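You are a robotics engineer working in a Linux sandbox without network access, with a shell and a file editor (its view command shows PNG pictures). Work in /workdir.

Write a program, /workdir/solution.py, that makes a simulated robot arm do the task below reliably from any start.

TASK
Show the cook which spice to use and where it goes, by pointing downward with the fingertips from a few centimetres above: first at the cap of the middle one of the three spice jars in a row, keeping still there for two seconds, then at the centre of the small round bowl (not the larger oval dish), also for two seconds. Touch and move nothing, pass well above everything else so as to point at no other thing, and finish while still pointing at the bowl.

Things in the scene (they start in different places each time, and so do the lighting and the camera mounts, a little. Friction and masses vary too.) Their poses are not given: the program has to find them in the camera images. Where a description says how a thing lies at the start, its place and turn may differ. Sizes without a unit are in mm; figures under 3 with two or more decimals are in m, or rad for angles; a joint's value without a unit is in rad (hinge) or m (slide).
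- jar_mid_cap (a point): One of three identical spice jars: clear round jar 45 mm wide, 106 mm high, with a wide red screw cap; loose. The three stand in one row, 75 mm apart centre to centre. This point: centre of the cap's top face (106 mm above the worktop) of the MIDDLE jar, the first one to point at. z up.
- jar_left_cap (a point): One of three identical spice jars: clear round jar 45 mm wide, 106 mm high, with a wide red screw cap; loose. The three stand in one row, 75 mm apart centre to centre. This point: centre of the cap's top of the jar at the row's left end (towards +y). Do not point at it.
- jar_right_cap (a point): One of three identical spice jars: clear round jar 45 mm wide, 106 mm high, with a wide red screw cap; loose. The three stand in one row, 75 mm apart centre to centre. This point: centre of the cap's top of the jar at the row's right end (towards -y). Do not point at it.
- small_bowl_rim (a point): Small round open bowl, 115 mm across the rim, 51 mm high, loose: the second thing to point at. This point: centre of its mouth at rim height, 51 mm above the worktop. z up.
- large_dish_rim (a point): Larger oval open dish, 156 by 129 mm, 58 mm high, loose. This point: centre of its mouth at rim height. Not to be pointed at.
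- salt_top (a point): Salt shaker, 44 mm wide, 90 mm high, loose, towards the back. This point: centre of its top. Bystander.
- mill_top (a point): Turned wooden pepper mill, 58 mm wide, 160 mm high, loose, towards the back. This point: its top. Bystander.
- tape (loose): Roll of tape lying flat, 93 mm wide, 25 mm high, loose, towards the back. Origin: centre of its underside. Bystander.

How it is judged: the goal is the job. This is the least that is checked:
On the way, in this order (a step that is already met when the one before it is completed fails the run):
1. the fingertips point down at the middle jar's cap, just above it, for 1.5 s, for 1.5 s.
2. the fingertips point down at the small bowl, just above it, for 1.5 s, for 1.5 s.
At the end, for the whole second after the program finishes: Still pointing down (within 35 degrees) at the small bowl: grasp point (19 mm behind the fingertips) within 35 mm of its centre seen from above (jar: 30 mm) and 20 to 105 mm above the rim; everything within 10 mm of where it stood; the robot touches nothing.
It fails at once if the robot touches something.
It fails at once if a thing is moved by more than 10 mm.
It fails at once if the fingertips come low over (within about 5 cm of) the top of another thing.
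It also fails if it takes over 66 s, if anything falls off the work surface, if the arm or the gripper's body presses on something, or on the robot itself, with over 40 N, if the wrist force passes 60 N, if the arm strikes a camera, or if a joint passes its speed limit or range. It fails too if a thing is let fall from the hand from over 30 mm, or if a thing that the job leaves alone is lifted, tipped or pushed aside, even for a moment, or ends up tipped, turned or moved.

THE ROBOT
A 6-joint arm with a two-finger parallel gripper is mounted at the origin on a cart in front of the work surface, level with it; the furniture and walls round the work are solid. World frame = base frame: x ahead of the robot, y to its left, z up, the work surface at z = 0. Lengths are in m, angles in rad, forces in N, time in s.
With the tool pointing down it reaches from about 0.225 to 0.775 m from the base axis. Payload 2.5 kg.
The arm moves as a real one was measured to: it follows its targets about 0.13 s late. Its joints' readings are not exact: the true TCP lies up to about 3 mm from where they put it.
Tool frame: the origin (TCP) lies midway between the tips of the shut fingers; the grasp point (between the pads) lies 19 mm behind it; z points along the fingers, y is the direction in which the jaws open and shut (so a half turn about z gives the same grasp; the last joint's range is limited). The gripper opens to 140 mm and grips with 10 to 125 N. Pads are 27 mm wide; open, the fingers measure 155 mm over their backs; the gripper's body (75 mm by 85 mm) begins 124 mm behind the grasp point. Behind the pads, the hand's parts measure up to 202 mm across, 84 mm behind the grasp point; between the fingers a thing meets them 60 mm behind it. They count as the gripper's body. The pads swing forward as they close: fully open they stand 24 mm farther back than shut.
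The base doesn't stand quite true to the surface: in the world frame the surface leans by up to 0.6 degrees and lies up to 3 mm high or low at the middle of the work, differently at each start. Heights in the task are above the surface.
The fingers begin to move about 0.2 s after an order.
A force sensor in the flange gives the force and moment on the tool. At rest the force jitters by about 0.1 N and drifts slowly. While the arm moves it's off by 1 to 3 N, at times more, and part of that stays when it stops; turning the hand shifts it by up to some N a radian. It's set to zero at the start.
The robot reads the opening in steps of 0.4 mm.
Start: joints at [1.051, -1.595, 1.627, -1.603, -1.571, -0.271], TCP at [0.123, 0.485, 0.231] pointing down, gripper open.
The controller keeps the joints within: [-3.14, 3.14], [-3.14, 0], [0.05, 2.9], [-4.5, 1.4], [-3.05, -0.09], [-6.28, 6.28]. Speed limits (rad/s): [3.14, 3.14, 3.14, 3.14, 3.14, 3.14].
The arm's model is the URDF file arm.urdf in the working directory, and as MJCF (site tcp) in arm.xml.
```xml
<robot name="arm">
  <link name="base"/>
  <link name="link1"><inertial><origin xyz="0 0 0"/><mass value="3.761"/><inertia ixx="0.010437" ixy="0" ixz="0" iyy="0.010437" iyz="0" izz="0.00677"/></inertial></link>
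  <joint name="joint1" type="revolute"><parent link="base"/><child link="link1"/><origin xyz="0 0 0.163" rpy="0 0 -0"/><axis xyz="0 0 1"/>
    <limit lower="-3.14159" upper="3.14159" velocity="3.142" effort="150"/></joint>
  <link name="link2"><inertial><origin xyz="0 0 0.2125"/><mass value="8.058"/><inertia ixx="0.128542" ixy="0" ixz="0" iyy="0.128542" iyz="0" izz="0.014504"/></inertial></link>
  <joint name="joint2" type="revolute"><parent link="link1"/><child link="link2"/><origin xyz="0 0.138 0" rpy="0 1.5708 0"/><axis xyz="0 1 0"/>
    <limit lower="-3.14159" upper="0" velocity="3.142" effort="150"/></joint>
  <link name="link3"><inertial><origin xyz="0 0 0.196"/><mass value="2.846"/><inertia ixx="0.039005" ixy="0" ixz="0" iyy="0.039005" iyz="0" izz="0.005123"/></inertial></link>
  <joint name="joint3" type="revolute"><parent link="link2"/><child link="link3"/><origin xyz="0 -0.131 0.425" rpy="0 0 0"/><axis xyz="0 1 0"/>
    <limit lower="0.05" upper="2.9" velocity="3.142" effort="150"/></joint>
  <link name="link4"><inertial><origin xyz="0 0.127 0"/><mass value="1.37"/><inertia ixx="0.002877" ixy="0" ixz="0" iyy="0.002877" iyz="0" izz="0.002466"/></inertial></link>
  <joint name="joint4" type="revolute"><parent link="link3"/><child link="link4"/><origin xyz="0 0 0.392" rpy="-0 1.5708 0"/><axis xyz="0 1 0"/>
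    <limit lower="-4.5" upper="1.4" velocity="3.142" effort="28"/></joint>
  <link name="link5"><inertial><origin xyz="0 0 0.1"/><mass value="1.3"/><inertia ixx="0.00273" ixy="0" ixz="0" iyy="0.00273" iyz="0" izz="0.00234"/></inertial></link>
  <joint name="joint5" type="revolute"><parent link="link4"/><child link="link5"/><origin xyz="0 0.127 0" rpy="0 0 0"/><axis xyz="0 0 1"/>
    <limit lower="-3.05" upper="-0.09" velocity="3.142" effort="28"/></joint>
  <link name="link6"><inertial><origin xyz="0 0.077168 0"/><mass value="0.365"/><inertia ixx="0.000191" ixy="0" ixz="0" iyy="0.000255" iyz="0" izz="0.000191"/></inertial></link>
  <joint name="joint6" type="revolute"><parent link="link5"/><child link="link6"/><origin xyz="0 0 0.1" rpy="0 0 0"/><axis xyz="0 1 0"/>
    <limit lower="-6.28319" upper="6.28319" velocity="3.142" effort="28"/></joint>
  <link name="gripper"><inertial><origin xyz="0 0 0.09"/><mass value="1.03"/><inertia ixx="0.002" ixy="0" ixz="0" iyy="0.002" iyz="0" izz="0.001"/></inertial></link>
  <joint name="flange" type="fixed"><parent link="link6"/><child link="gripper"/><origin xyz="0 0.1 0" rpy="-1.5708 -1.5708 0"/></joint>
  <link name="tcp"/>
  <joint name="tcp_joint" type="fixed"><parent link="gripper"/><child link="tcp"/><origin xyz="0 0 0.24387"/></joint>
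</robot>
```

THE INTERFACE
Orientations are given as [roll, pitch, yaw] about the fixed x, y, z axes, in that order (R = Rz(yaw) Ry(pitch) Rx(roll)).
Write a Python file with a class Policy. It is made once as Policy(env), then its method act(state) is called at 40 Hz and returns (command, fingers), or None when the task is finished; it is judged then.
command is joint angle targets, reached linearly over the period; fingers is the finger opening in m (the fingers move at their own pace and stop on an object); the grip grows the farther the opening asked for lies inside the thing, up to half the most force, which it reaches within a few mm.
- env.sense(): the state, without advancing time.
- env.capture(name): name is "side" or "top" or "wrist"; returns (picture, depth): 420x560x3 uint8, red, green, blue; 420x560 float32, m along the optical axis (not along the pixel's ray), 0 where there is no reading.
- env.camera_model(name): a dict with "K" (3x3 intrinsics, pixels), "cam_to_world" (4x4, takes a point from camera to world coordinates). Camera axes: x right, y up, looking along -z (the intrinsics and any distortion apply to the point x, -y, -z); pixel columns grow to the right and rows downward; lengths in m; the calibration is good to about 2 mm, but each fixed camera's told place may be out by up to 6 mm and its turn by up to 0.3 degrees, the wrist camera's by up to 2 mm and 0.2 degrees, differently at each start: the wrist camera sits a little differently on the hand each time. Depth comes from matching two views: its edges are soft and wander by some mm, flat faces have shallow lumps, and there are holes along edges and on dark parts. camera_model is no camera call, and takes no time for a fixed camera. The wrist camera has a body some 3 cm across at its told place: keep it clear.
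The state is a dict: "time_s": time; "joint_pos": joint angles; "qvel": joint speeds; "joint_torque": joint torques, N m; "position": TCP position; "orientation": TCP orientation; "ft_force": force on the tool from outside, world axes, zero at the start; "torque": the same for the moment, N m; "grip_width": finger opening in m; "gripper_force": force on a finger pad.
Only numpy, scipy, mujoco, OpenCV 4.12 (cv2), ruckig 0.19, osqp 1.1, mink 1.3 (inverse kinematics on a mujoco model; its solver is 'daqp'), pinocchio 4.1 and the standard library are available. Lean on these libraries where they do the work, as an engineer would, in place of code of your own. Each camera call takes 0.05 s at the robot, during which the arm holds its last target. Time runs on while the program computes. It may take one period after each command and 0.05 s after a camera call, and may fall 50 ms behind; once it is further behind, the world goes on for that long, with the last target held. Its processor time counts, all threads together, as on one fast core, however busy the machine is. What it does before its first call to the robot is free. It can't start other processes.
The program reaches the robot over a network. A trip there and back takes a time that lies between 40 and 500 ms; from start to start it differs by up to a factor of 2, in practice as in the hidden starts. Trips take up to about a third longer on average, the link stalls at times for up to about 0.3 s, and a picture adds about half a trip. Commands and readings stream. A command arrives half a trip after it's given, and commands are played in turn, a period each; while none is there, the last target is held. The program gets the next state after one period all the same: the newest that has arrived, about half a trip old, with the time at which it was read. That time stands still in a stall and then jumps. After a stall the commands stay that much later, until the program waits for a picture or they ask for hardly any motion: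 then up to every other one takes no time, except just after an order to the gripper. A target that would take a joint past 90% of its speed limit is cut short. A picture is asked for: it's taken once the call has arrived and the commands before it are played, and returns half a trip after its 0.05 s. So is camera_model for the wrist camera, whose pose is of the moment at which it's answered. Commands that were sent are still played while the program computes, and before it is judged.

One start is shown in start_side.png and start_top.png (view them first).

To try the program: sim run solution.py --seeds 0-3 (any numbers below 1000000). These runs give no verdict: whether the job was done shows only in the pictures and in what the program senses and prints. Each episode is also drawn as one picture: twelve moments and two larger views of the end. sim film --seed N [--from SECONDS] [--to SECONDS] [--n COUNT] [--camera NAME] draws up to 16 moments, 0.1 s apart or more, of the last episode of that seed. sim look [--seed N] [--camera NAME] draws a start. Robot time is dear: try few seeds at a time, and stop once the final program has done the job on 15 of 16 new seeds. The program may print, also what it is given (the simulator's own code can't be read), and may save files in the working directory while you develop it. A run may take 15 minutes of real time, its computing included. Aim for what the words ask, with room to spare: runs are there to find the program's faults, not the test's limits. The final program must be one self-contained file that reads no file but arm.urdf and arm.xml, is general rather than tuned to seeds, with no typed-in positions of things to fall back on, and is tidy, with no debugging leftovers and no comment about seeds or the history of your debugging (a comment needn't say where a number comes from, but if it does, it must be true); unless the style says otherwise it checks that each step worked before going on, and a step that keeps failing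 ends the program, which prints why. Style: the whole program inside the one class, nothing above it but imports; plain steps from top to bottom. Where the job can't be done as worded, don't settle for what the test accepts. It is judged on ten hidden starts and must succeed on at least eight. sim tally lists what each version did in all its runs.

View /workdir/start_side.png

View /workdir/start_top.png

```bash
cd /workdir; ls -la; cat arm.xml; sim --help; sim run --help; sim look --help
```

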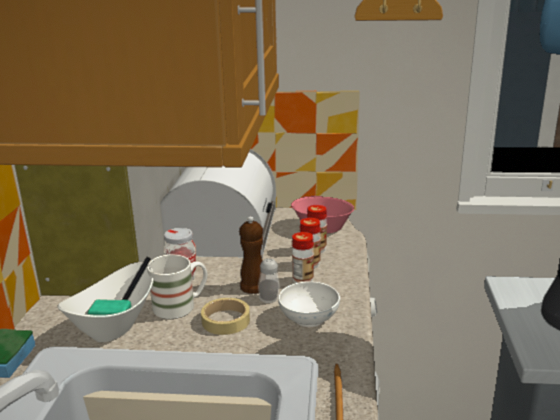

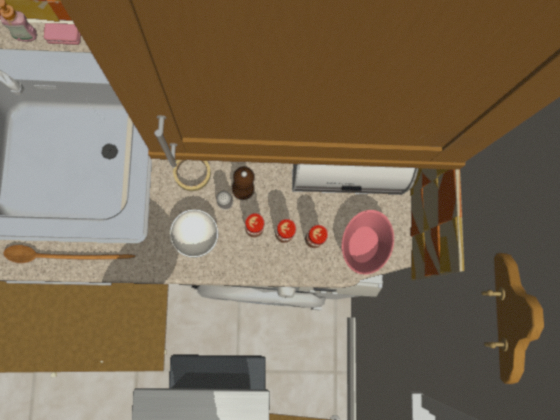

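```text
total 612
drwxr-xr-x  3 agent agent   4096 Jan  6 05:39 .
drwxr-xr-x 23 root  root    4096 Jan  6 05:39 ..
-rw-r--r--  1 agent agent   2854 Jan  1  1970 arm.urdf
-rw-r--r--  1 agent agent   1910 Jan  1  1970 arm.xml
drwxr-xr-x  2 agent agent   4096 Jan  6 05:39 pics
-rw-r--r--  1 agent agent 278910 Jan  1  1970 start_side.png
-rw-r--r--  1 agent agent 320985 Jan  1  1970 start_top.png
<mujoco model="arm">
  <compiler angle="radian" eulerseq="XYZ"/>
  <worldbody>
    <body name="link1" pos="0 0 0.163" euler="0 0 -0">
      <joint name="joint1" axis="0 0 1" range="-3.14159 3.14159" armature="2.92"/>
      <inertial pos="0 0 0" mass="3.761" fullinertia="0.010437 0.010437 0.00677 0 0 0"/>
      <body name="link2" pos="0 0.138 0" euler="0 1.5708 0">
        <joint name="joint2" axis="0 1 0" range="-3.14159 0" armature="2.93"/>
        <inertial pos="0 0 0.2125" mass="8.058" fullinertia="0.128542 0.128542 0.014504 0 0 0"/>
        <body name="link3" pos="0 -0.131 0.425" euler="0 0 0">
          <joint name="joint3" axis="0 1 0" range="0.05 2.9" armature="2.59"/>
          <inertial pos="0 0 0.196" mass="2.846" fullinertia="0.039005 0.039005 0.005123 0 0 0"/>
          <body name="link4" pos="0 0 0.392" euler="-0 1.5708 0">
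            <joint name="joint4" axis="0 1 0" range="-4.5 1.4" armature="0.304"/>
            <inertial pos="0 0.127 0" mass="1.37" fullinertia="0.002877 0.002877 0.002466 0 0 0"/>
            <body name="link5" pos="0 0.127 0" euler="0 0 0">
              <joint name="joint5" axis="0 0 1" range="-3.05 -0.09" armature="0.299"/>
              <inertial pos="0 0 0.1" mass="1.3" fullinertia="0.00273 0.00273 0.00234 0 0 0"/>
              <body name="link6" pos="0 0 0.1" euler="0 0 0">
                <joint name="joint6" axis="0 1 0" range="-6.28319 6.28319" armature="0.292"/>
                <inertial pos="0 0.077168 0" mass="0.365" fullinertia="0.000191 0.000255 0.000191 0 0 0"/>
                <body name="gripper" pos="0 0.1 0" euler="-1.5708 -1.5708 0">
                  <inertial pos="0 0 0.090" mass="1.03" diaginertia="0.002 0.002 0.001"/>
                  <site name="tcp" pos="0 0 0.24387"/>
                </body>
              </body>
            </body>
          </body>
        </body>
      </body>
    </body>
  </worldbody>
</mujoco>usage: sim [-h] {run,look,film,tally} ...

positional arguments:
  {run,look,film,tally}

options:
  -h, --help            show this help message and exit
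usage: sim run [-h] [--seeds SEEDS] [--film] program

positional arguments:
  program

options:
  -h, --help     show this help message and exit
  --seeds SEEDS
  --film
usage: sim look [-h] [--seed SEED] [--camera CAMERA]

options:
  -h, --help       show this help message and exit
  --seed SEED
  --camera CAMERA
```

```bash
cd /workdir; mkdir -p dev; cat > dev/probe.py <<'E'
import numpy as np, pickle, time
class Policy:
    def __init__(s, env):
        s.env=env
    def act(s, st):
        d={'st':st}
        for n in ['top','side','wrist']:
            d[n]=(s.env.capture(n), s.env.camera_model(n))
        print(st, s.env.sense()['time_s'])
        pickle.dump(d,open('/workdir/dev/d%d.pkl'%(time.time()*1000),'wb'))
        return None
E
sim run dev/probe.py --seeds 0-3; ls dev pics; for s in 4 5 6 7 8 9; do sim look --seed $s --camera top; done
```

```text
seed 0: ran (3.07 s)
  peaks (forces smoothed over 0.04 s; joint_speed as a share of its limit): {'wrist_N': 0.02, 'joint_speed': 0.0}
  printed:
    {'time_s': 0.0, 'joint_pos': array([ 1.050696, -1.5945  ,  1.627212, -1.6035  , -1.5708  , -0.271308]), 'qvel': array([ 0.00055212, -0.00024779, -0.00103521,  0.00017335, -0.00092425,
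            0.00011784]), 'joint_torque': array([ 1.84469929e-02, -2.25663022e+01, -2.36989332e+01, -2.64841127e+00,
           -1.15581731e-02,  5.91195196e-03]), 'position': array([0.12311622, 0.48460987, 0.23119296]), 'orientation': array([3.14159135e+00, 9.00659955e-06, 1.32200400e+00]), 'ft_force': array([0., 0., 0.]), 'torque': array([-8.53014508e-05, -1.20021866e-03,  7.26024752e-04]), 'gripper_force': 0.0, 'grip_width': 0.13987} 1.625
seed 1: ran (3.17 s)
  peaks (forces smoothed over 0.04 s; joint_speed as a share of its limit): {'wrist_N': 0.03, 'joint_speed': 0.0}
  printed:
    {'time_s': 0.0, 'joint_pos': array([ 1.050696, -1.5945  ,  1.6272  , -1.6035  , -1.5708  , -0.271296]), 'qvel': array([-4.19989153e-04,  2.79921400e-04, -8.02258024e-04, -4.42369219e-05,
            8.81091131e-04,  5.36573515e-04]), 'joint_torque': array([-2.21340985e-01, -2.21835343e+01, -2.37152660e+01, -2.66377460e+00,
           -3.06393022e-03,  1.36852870e-02]), 'position': array([0.12311834, 0.48461359, 0.23119886]), 'orientation': array([ 3.14158813e+00, -2.55450898e-06,  1.32199200e+00]), 'ft_force': array([0., 0., 0.]), 'torque': array([0.01391122, 0.00927361, 0.0052419 ]), 'gripper_force': 0.0, 'grip_width': 0.13987} 1.7083
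seed 2: ran (2.82 s)
  peaks (forces smoothed over 0.04 s; joint_speed as a share of its limit): {'wrist_N': 0.04, 'joint_speed': 0.0}
  printed:
    {'time_s': 0.0, 'joint_pos': array([ 1.050708, -1.5945  ,  1.6272  , -1.6035  , -1.5708  , -0.271296]), 'qvel': array([-2.85222931e-04, -3.52725437e-04, -2.27112803e-04,  3.21629946e-04,
            5.17118362e-05, -6.84425648e-04]), 'joint_torque': array([ 7.64655686e-02, -2.26901861e+01, -2.36938933e+01, -2.64483882e+00,
           -8.19058657e-03, -1.05714018e-02]), 'position': array([0.12311253, 0.48461506, 0.23119886]), 'orientation': array([ 3.14158813e+00, -2.55450898e-06,  1.32200400e+00]), 'ft_force': array([0., 0., 0.]), 'torque': array([-0.00021355,  0.002021  ,  0.00152402]), 'gripper_force': 0.0, 'grip_width': 0.13987} 1.3417
seed 3: ran (2.35 s)
  peaks (forces smoothed over 0.04 s; joint_speed as a share of its limit): {'wrist_N': 0.03, 'joint_speed': 0.0}
  printed:
    {'time_s': 0.0, 'joint_pos': array([ 1.050708, -1.5945  ,  1.6272  , -1.6035  , -1.570788, -0.271296]), 'qvel': array([-3.38018982e-04,  3.31680092e-04,  6.96921361e-05,  5.33719648e-07,
           -6.41208233e-05, -4.15380731e-04]), 'joint_torque': array([ 2.75879933e-01, -2.27364104e+01, -2.36943771e+01, -2.62653869e+00,
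            1.59447990e-02, -2.16293669e-03]), 'position': array([0.12310895, 0.48461711, 0.23119886]), 'orientation': array([-3.14158562e+00, -5.77027209e-06,  1.32200400e+00]), 'ft_force': array([0., 0., 0.]), 'torque': array([-0.01095153,  0.00171531,  0.00834863]), 'gripper_force': 0.0, 'grip_width': 0.13987} 0.975
4 run
dev:
d1799214007243.pkl
d1799214007756.pkl
d1799214008070.pkl
d1799214008134.pkl
probe.py

pics:
picture: /workdir/pics/look_1.png
picture: /workdir/pics/look_2.png
picture: /workdir/pics/look_3.png
picture: /workdir/pics/look_4.png
picture: /workdir/pics/look_5.png
picture: /workdir/pics/look_6.png
```

```bash
cd /workdir; cat > dev/v.py <<'E'
import pickle,glob,numpy as np,cv2
np.set_printoptions(precision=4,suppress=True)
rows=[]
for f in sorted(glob.glob('dev/d*.pkl')):
    d=pickle.load(open(f,'rb'))
    r=[]
    for n in ['top','side','wrist']:
        (im,de),m=d[n]
        print(n,m['K'].ravel(),'\n',m['cam_to_world'],m.keys())
        r.append(im[:,:,::-1])
    rows.append(np.hstack(r))
cv2.imwrite('dev/all.png',np.vstack(rows))
L=[cv2.imread(f'pics/look_{i}.png') for i in range(1,7)]
cv2.imwrite('dev/looks.png',np.vstack([np.hstack(L[:3]),np.hstack(L[3:])]))
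E
python3 dev/v.py; python3 -c "import matplotlib; print('mpl')"
```

View /workdir/dev/all.png

View /workdir/dev/looks.png

```text
top [566.0327   0.     278.3289   0.     566.0327 202.5966   0.       0.
   1.    ] 
 [[-0.0129  0.9862 -0.1653  0.3396]
 [-0.9979 -0.0022  0.0644 -0.084 ]
 [ 0.0631  0.1658  0.9841  1.4231]
 [ 0.      0.      0.      1.    ]] dict_keys(['K', 'cam_to_world'])
side [624.0673   0.     285.5725   0.     624.0673 214.5152   0.       0.
   1.    ] 
 [[-0.9934  0.0621 -0.0963  0.443 ]
 [-0.1137 -0.4278  0.8967  1.021 ]
 [ 0.0145  0.9017  0.4321  0.6794]
 [ 0.      0.      0.      1.    ]] dict_keys(['K', 'cam_to_world'])
wrist [335.0595   0.     284.2259   0.     335.0595 214.6139   0.       0.
   1.    ] 
 [[ 0.9695  0.2388  0.0551  0.1468]
 [-0.245   0.9463  0.2107  0.5527]
 [-0.0018 -0.2178  0.976   0.4551]
 [ 0.      0.      0.      1.    ]] dict_keys(['K', 'cam_to_world'])
top [566.0327   0.     278.3289   0.     566.0327 202.5966   0.       0.
   1.    ] 
 [[-0.0293  0.9851 -0.1697  0.3359]
 [-0.998  -0.0194  0.0594 -0.0894]
 [ 0.0552  0.1711  0.9837  1.4321]
 [ 0.      0.      0.      1.    ]] dict_keys(['K', 'cam_to_world'])
side [624.0673   0.     285.5725   0.     624.0673 214.5152   0.       0.
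   1.    ] 
 [[-0.9963  0.0133 -0.0853  0.4715]
 [-0.0826 -0.4327  0.8978  1.0207]
 [-0.025   0.9014  0.4322  0.6903]
 [ 0.      0.      0.      1.    ]] dict_keys(['K', 'cam_to_world'])
wrist [335.0595   0.     284.2259   0.     335.0595 214.6139   0.       0.
   1.    ] 
 [[ 0.9695  0.2388  0.0551  0.1468]
 [-0.245   0.9463  0.2107  0.5527]
 [-0.0018 -0.2178  0.976   0.4551]
 [ 0.      0.      0.      1.    ]] dict_keys(['K', 'cam_to_world'])
top [566.0327   0.     278.3289   0.     566.0327 202.5966   0.       0.
   1.    ] 
 [[ 0.0027  0.9851 -0.172   0.3527]
 [-0.9977  0.0144  0.0665 -0.0691]
 [ 0.068   0.1714  0.9829  1.4114]
 [ 0.      0.      0.      1.    ]] dict_keys(['K', 'cam_to_world'])
side [624.0673   0.     285.5725   0.     624.0673 214.5152   0.       0.
   1.    ] 
 [[-0.9963  0.024  -0.0826  0.4502]
 [-0.0851 -0.4162  0.9053  1.0218]
 [-0.0127  0.9089  0.4167  0.6739]
 [ 0.      0.      0.      1.    ]] dict_keys(['K', 'cam_to_world'])
wrist [335.0595   0.     284.2259   0.     335.0595 214.6139   0.       0.
   1.    ] 
 [[ 0.9695  0.2388  0.0551  0.1468]
 [-0.245   0.9463  0.2107  0.5527]
 [-0.0018 -0.2178  0.976   0.4551]
 [ 0.      0.      0.      1.    ]] dict_keys(['K', 'cam_to_world'])
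top [566.0327   0.     278.3289   0.     566.0327 202.5966   0.       0.
   1.    ] 
 [[-0.0184  0.99   -0.1399  0.3638]
 [-0.997  -0.0076  0.0775 -0.0712]
 [ 0.0757  0.1409  0.9871  1.4052]
 [ 0.      0.      0.      1.    ]] dict_keys(['K', 'cam_to_world'])
side [624.0673   0.     285.5725   0.     624.0673 214.5152   0.       0.
   1.    ] 
 [[-0.9976  0.0306 -0.062   0.4734]
 [-0.0691 -0.4278  0.9012  1.0309]
 [ 0.0011  0.9034  0.4289  0.6877]
 [ 0.      0.      0.      1.    ]] dict_keys(['K', 'cam_to_world'])
wrist [335.0595   0.     284.2259   0.     335.0595 214.6139   0.       0.
   1.    ] 
 [[ 0.9695  0.2388  0.0551  0.1468]
 [-0.245   0.9463  0.2107  0.5527]
 [-0.0018 -0.2178  0.976   0.4551]
 [ 0.      0.      0.      1.    ]] dict_keys(['K', 'cam_to_world'])
Traceback (most recent call last):
  File "<string>", line 1, in <module>
    import matplotlib; print('mpl')
    ^^^^^^^^^^^^^^^^^
ModuleNotFoundError: No module named 'matplotlib'
```

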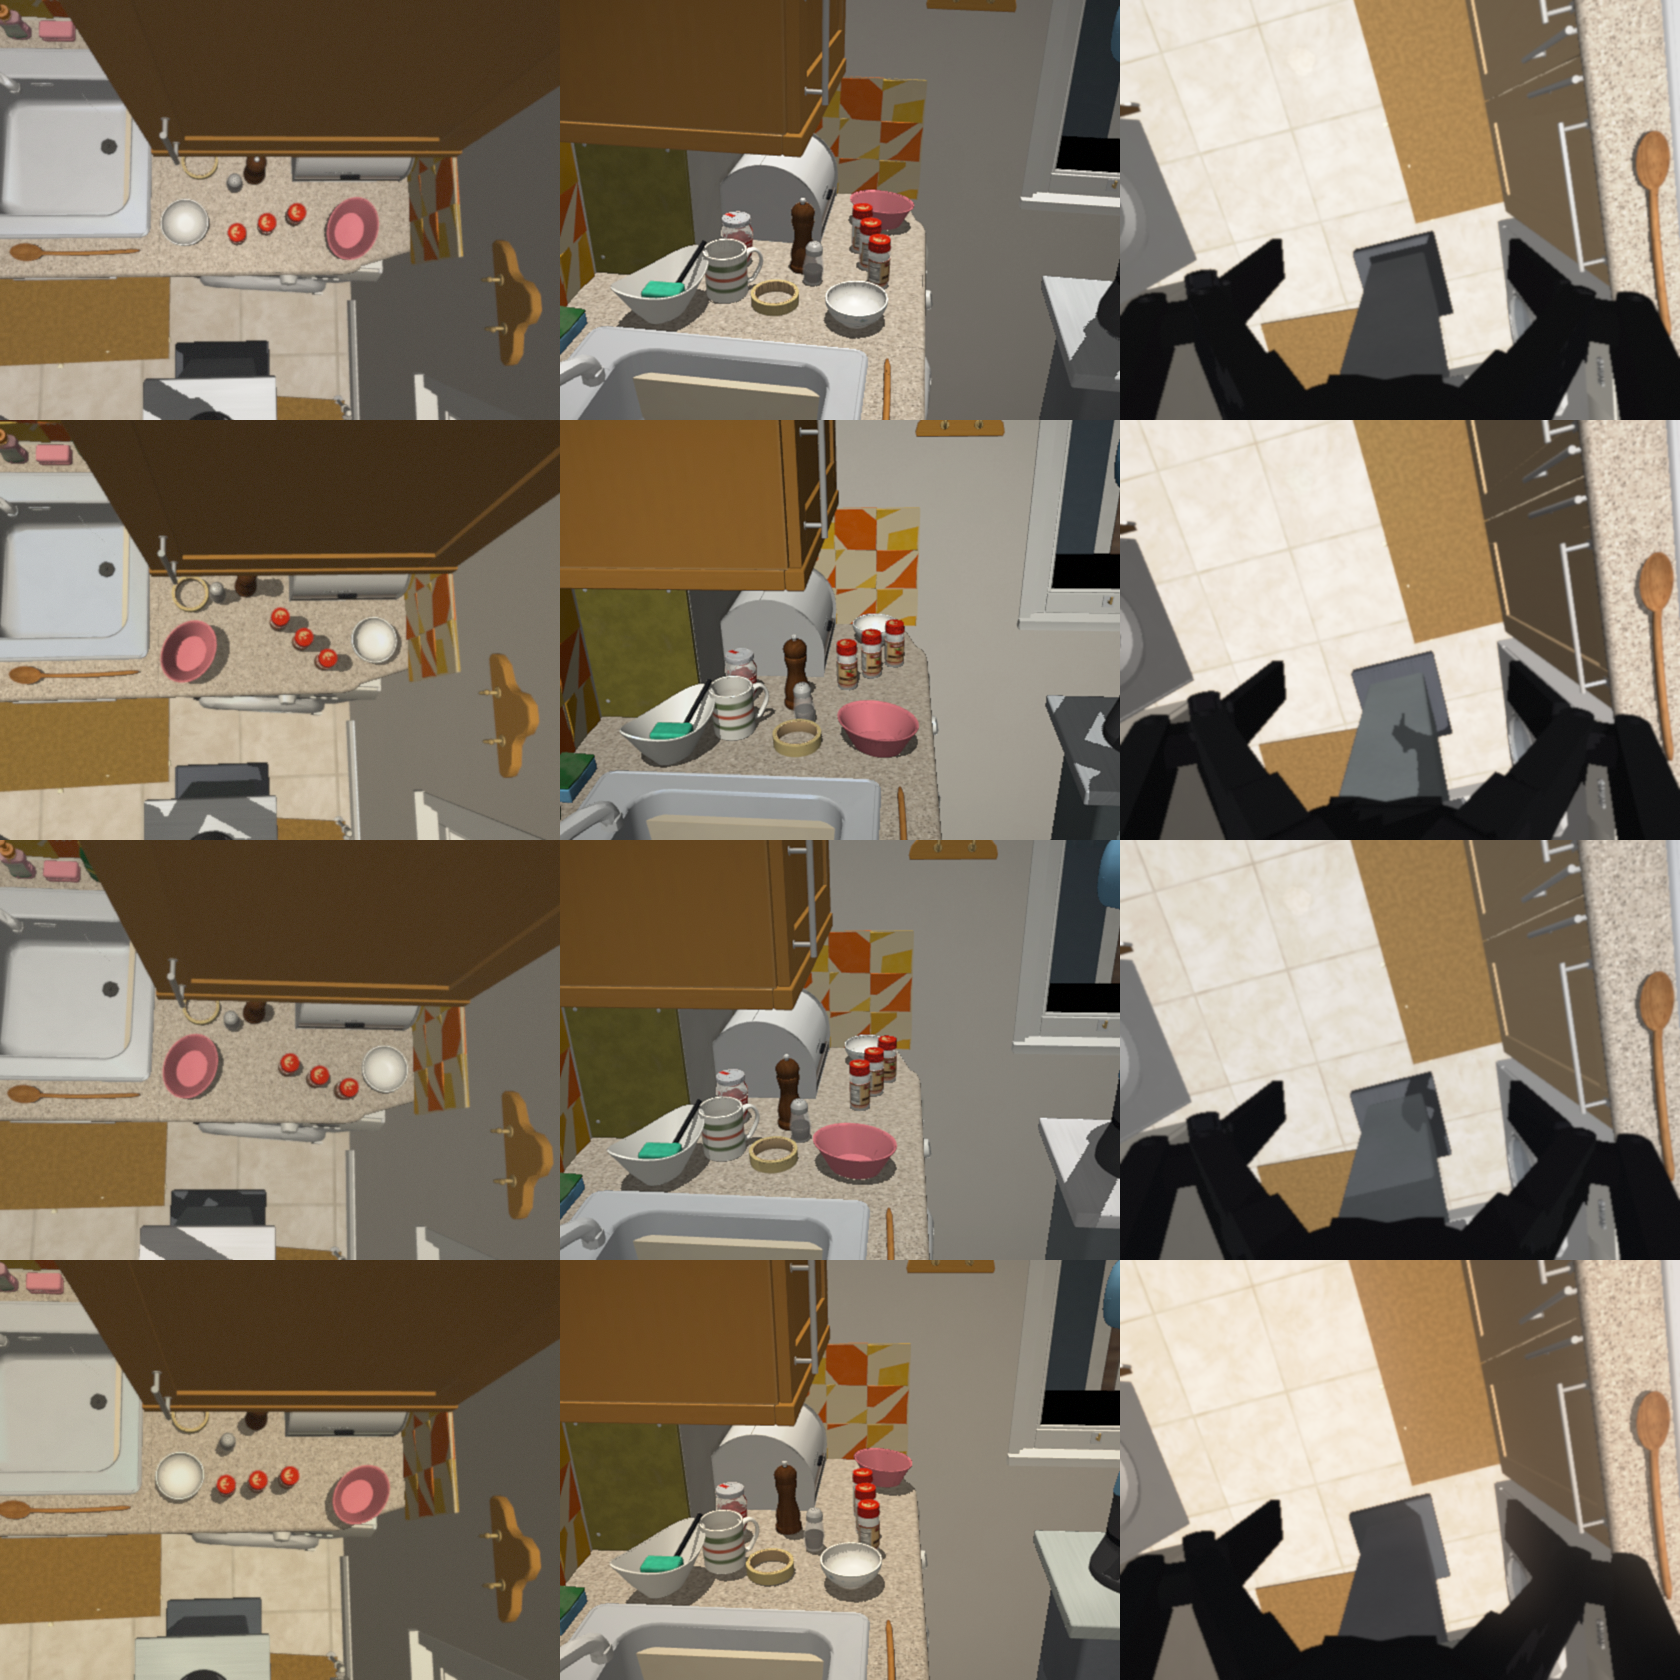

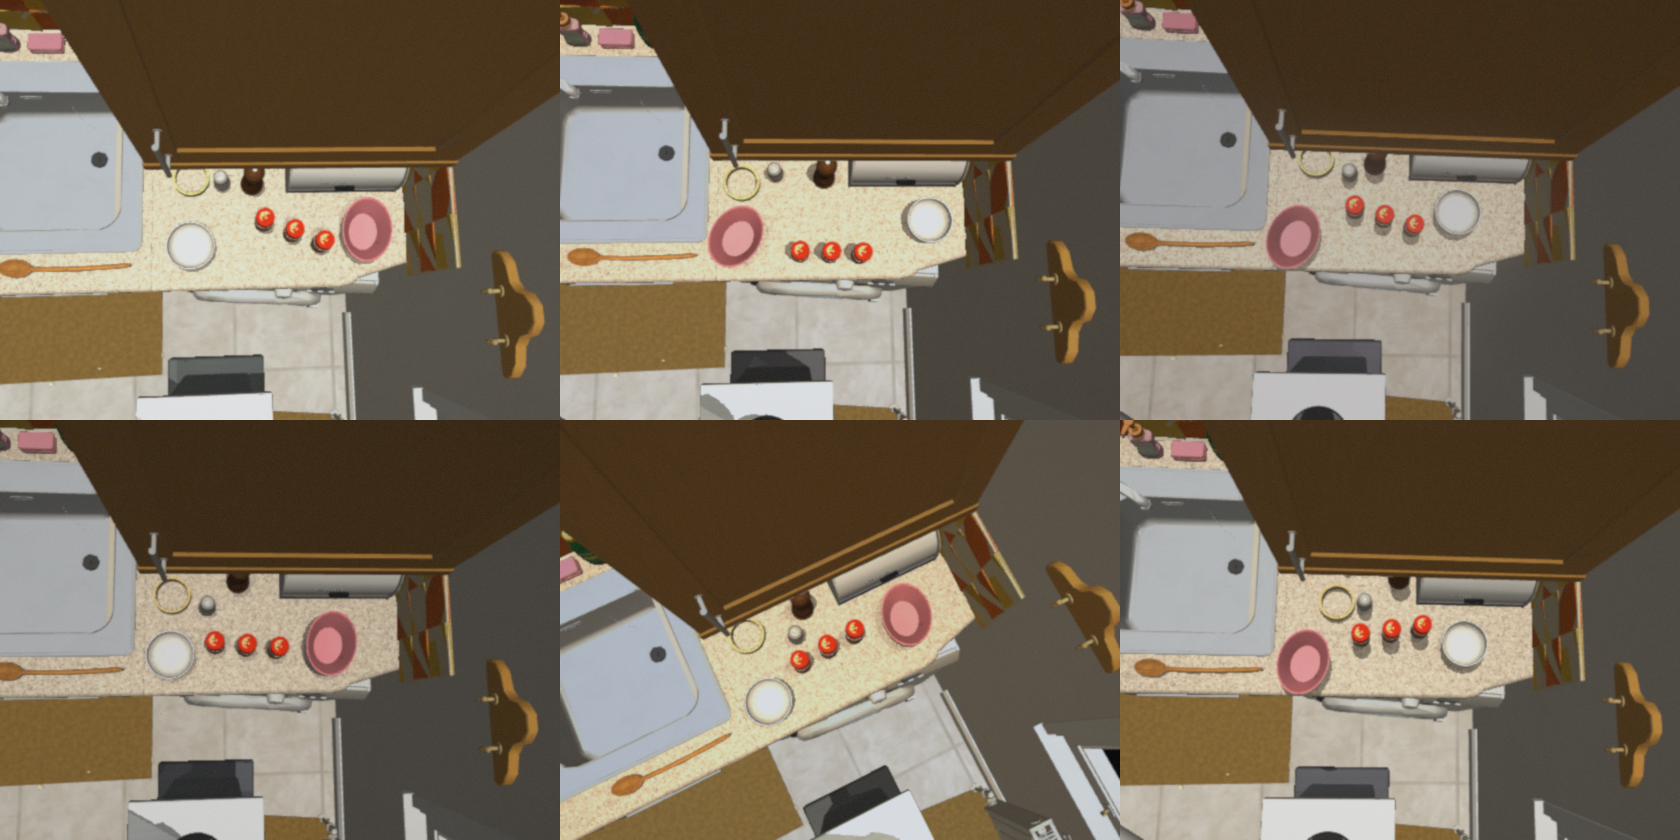

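```bash
cd /workdir; cat > dev/g.py <<'E'
import pickle,glob,numpy as np,cv2
np.set_printoptions(precision=3,suppress=True,linewidth=160)
def cloud(c):
    (im,de),m=c;K=m['K'];T=m['cam_to_world']
    v,u=np.indices(de.shape)
    p=np.stack([(u-K[0,2])/K[0,0]*de,-(v-K[1,2])/K[1,1]*de,-de],-1)
    return p@T[:3,:3].T+T[:3,3],im,de>0
if __name__=='__main__':
  fs=sorted(glob.glob('dev/d*.pkl'))
  d=pickle.load(open(fs[0],'rb'))
  P=[];C=[]
  for n in ['top','side']:
    p,im,ok=cloud(d[n]);P.append(p[ok]);C.append(im[ok])
  P=np.vstack(P);C=np.vstack(C)
  def view(a,b,c,ra,rb,sel,sg=1):
    S=700;W=int((ra[1]-ra[0])*S);H=int((rb[1]-rb[0])*S)
    img=np.full((H,W,3),(80,40,0),np.uint8)
    p=P[sel];col=C[sel];o=np.argsort(sg*p[:,c]);p=p[o];col=col[o]
    u=((p[:,a]-ra[0])*S).astype(int);v=((rb[1]-p[:,b])*S).astype(int)
    k=(u>=0)&(u<W-1)&(v>=0)&(v<H-1)
    for du in(0,1):
      for dv in (0,1): img[v[k]+dv,u[k]+du]=col[k][:,::-1]
    for x in np.arange(ra[0],ra[1],.1):
      X=int((x-ra[0])*S);cv2.line(img,(X,0),(X,H),(0,160,0),1);cv2.putText(img,'%.1f'%x,(X,12),0,.4,(0,255,255))
    for y in np.arange(rb[0],rb[1],.1):
      Y=int((rb[1]-y)*S);cv2.line(img,(0,Y),(W,Y),(0,160,0),1);cv2.putText(img,'%.1f'%y,(0,Y),0,.4,(0,255,255))
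    return img
  A=view(0,1,2,(-.2,1.0),(-.7,.6),P[:,2]>-.1)
  B=view(0,2,1,(-.2,1.0),(-.1,1.2),(P[:,1]>-.35)&(P[:,1]<.4))
  h=min(len(A),len(B))
  cv2.imwrite('dev/map.png',np.hstack([A[:h],B[:h]]))
  R=[]
  for f in fs:
    d=pickle.load(open(f,'rb'));p,im,ok=cloud(d['top'])
    z=cv2.applyColorMap(np.clip((p[...,2]+.02)/.16*255,0,255).astype(np.uint8),cv2.COLORMAP_TURBO);z[~ok]=0
    R.append(np.hstack([cv2.resize(x[140:290,140:430],None,fx=3,fy=3,interpolation=0) for x in (im[:,:,::-1],z)]))
  cv2.imwrite('dev/z.png',np.vstack(R))
E
python3 dev/g.py
```

View /workdir/dev/map.png

View /workdir/dev/z.png

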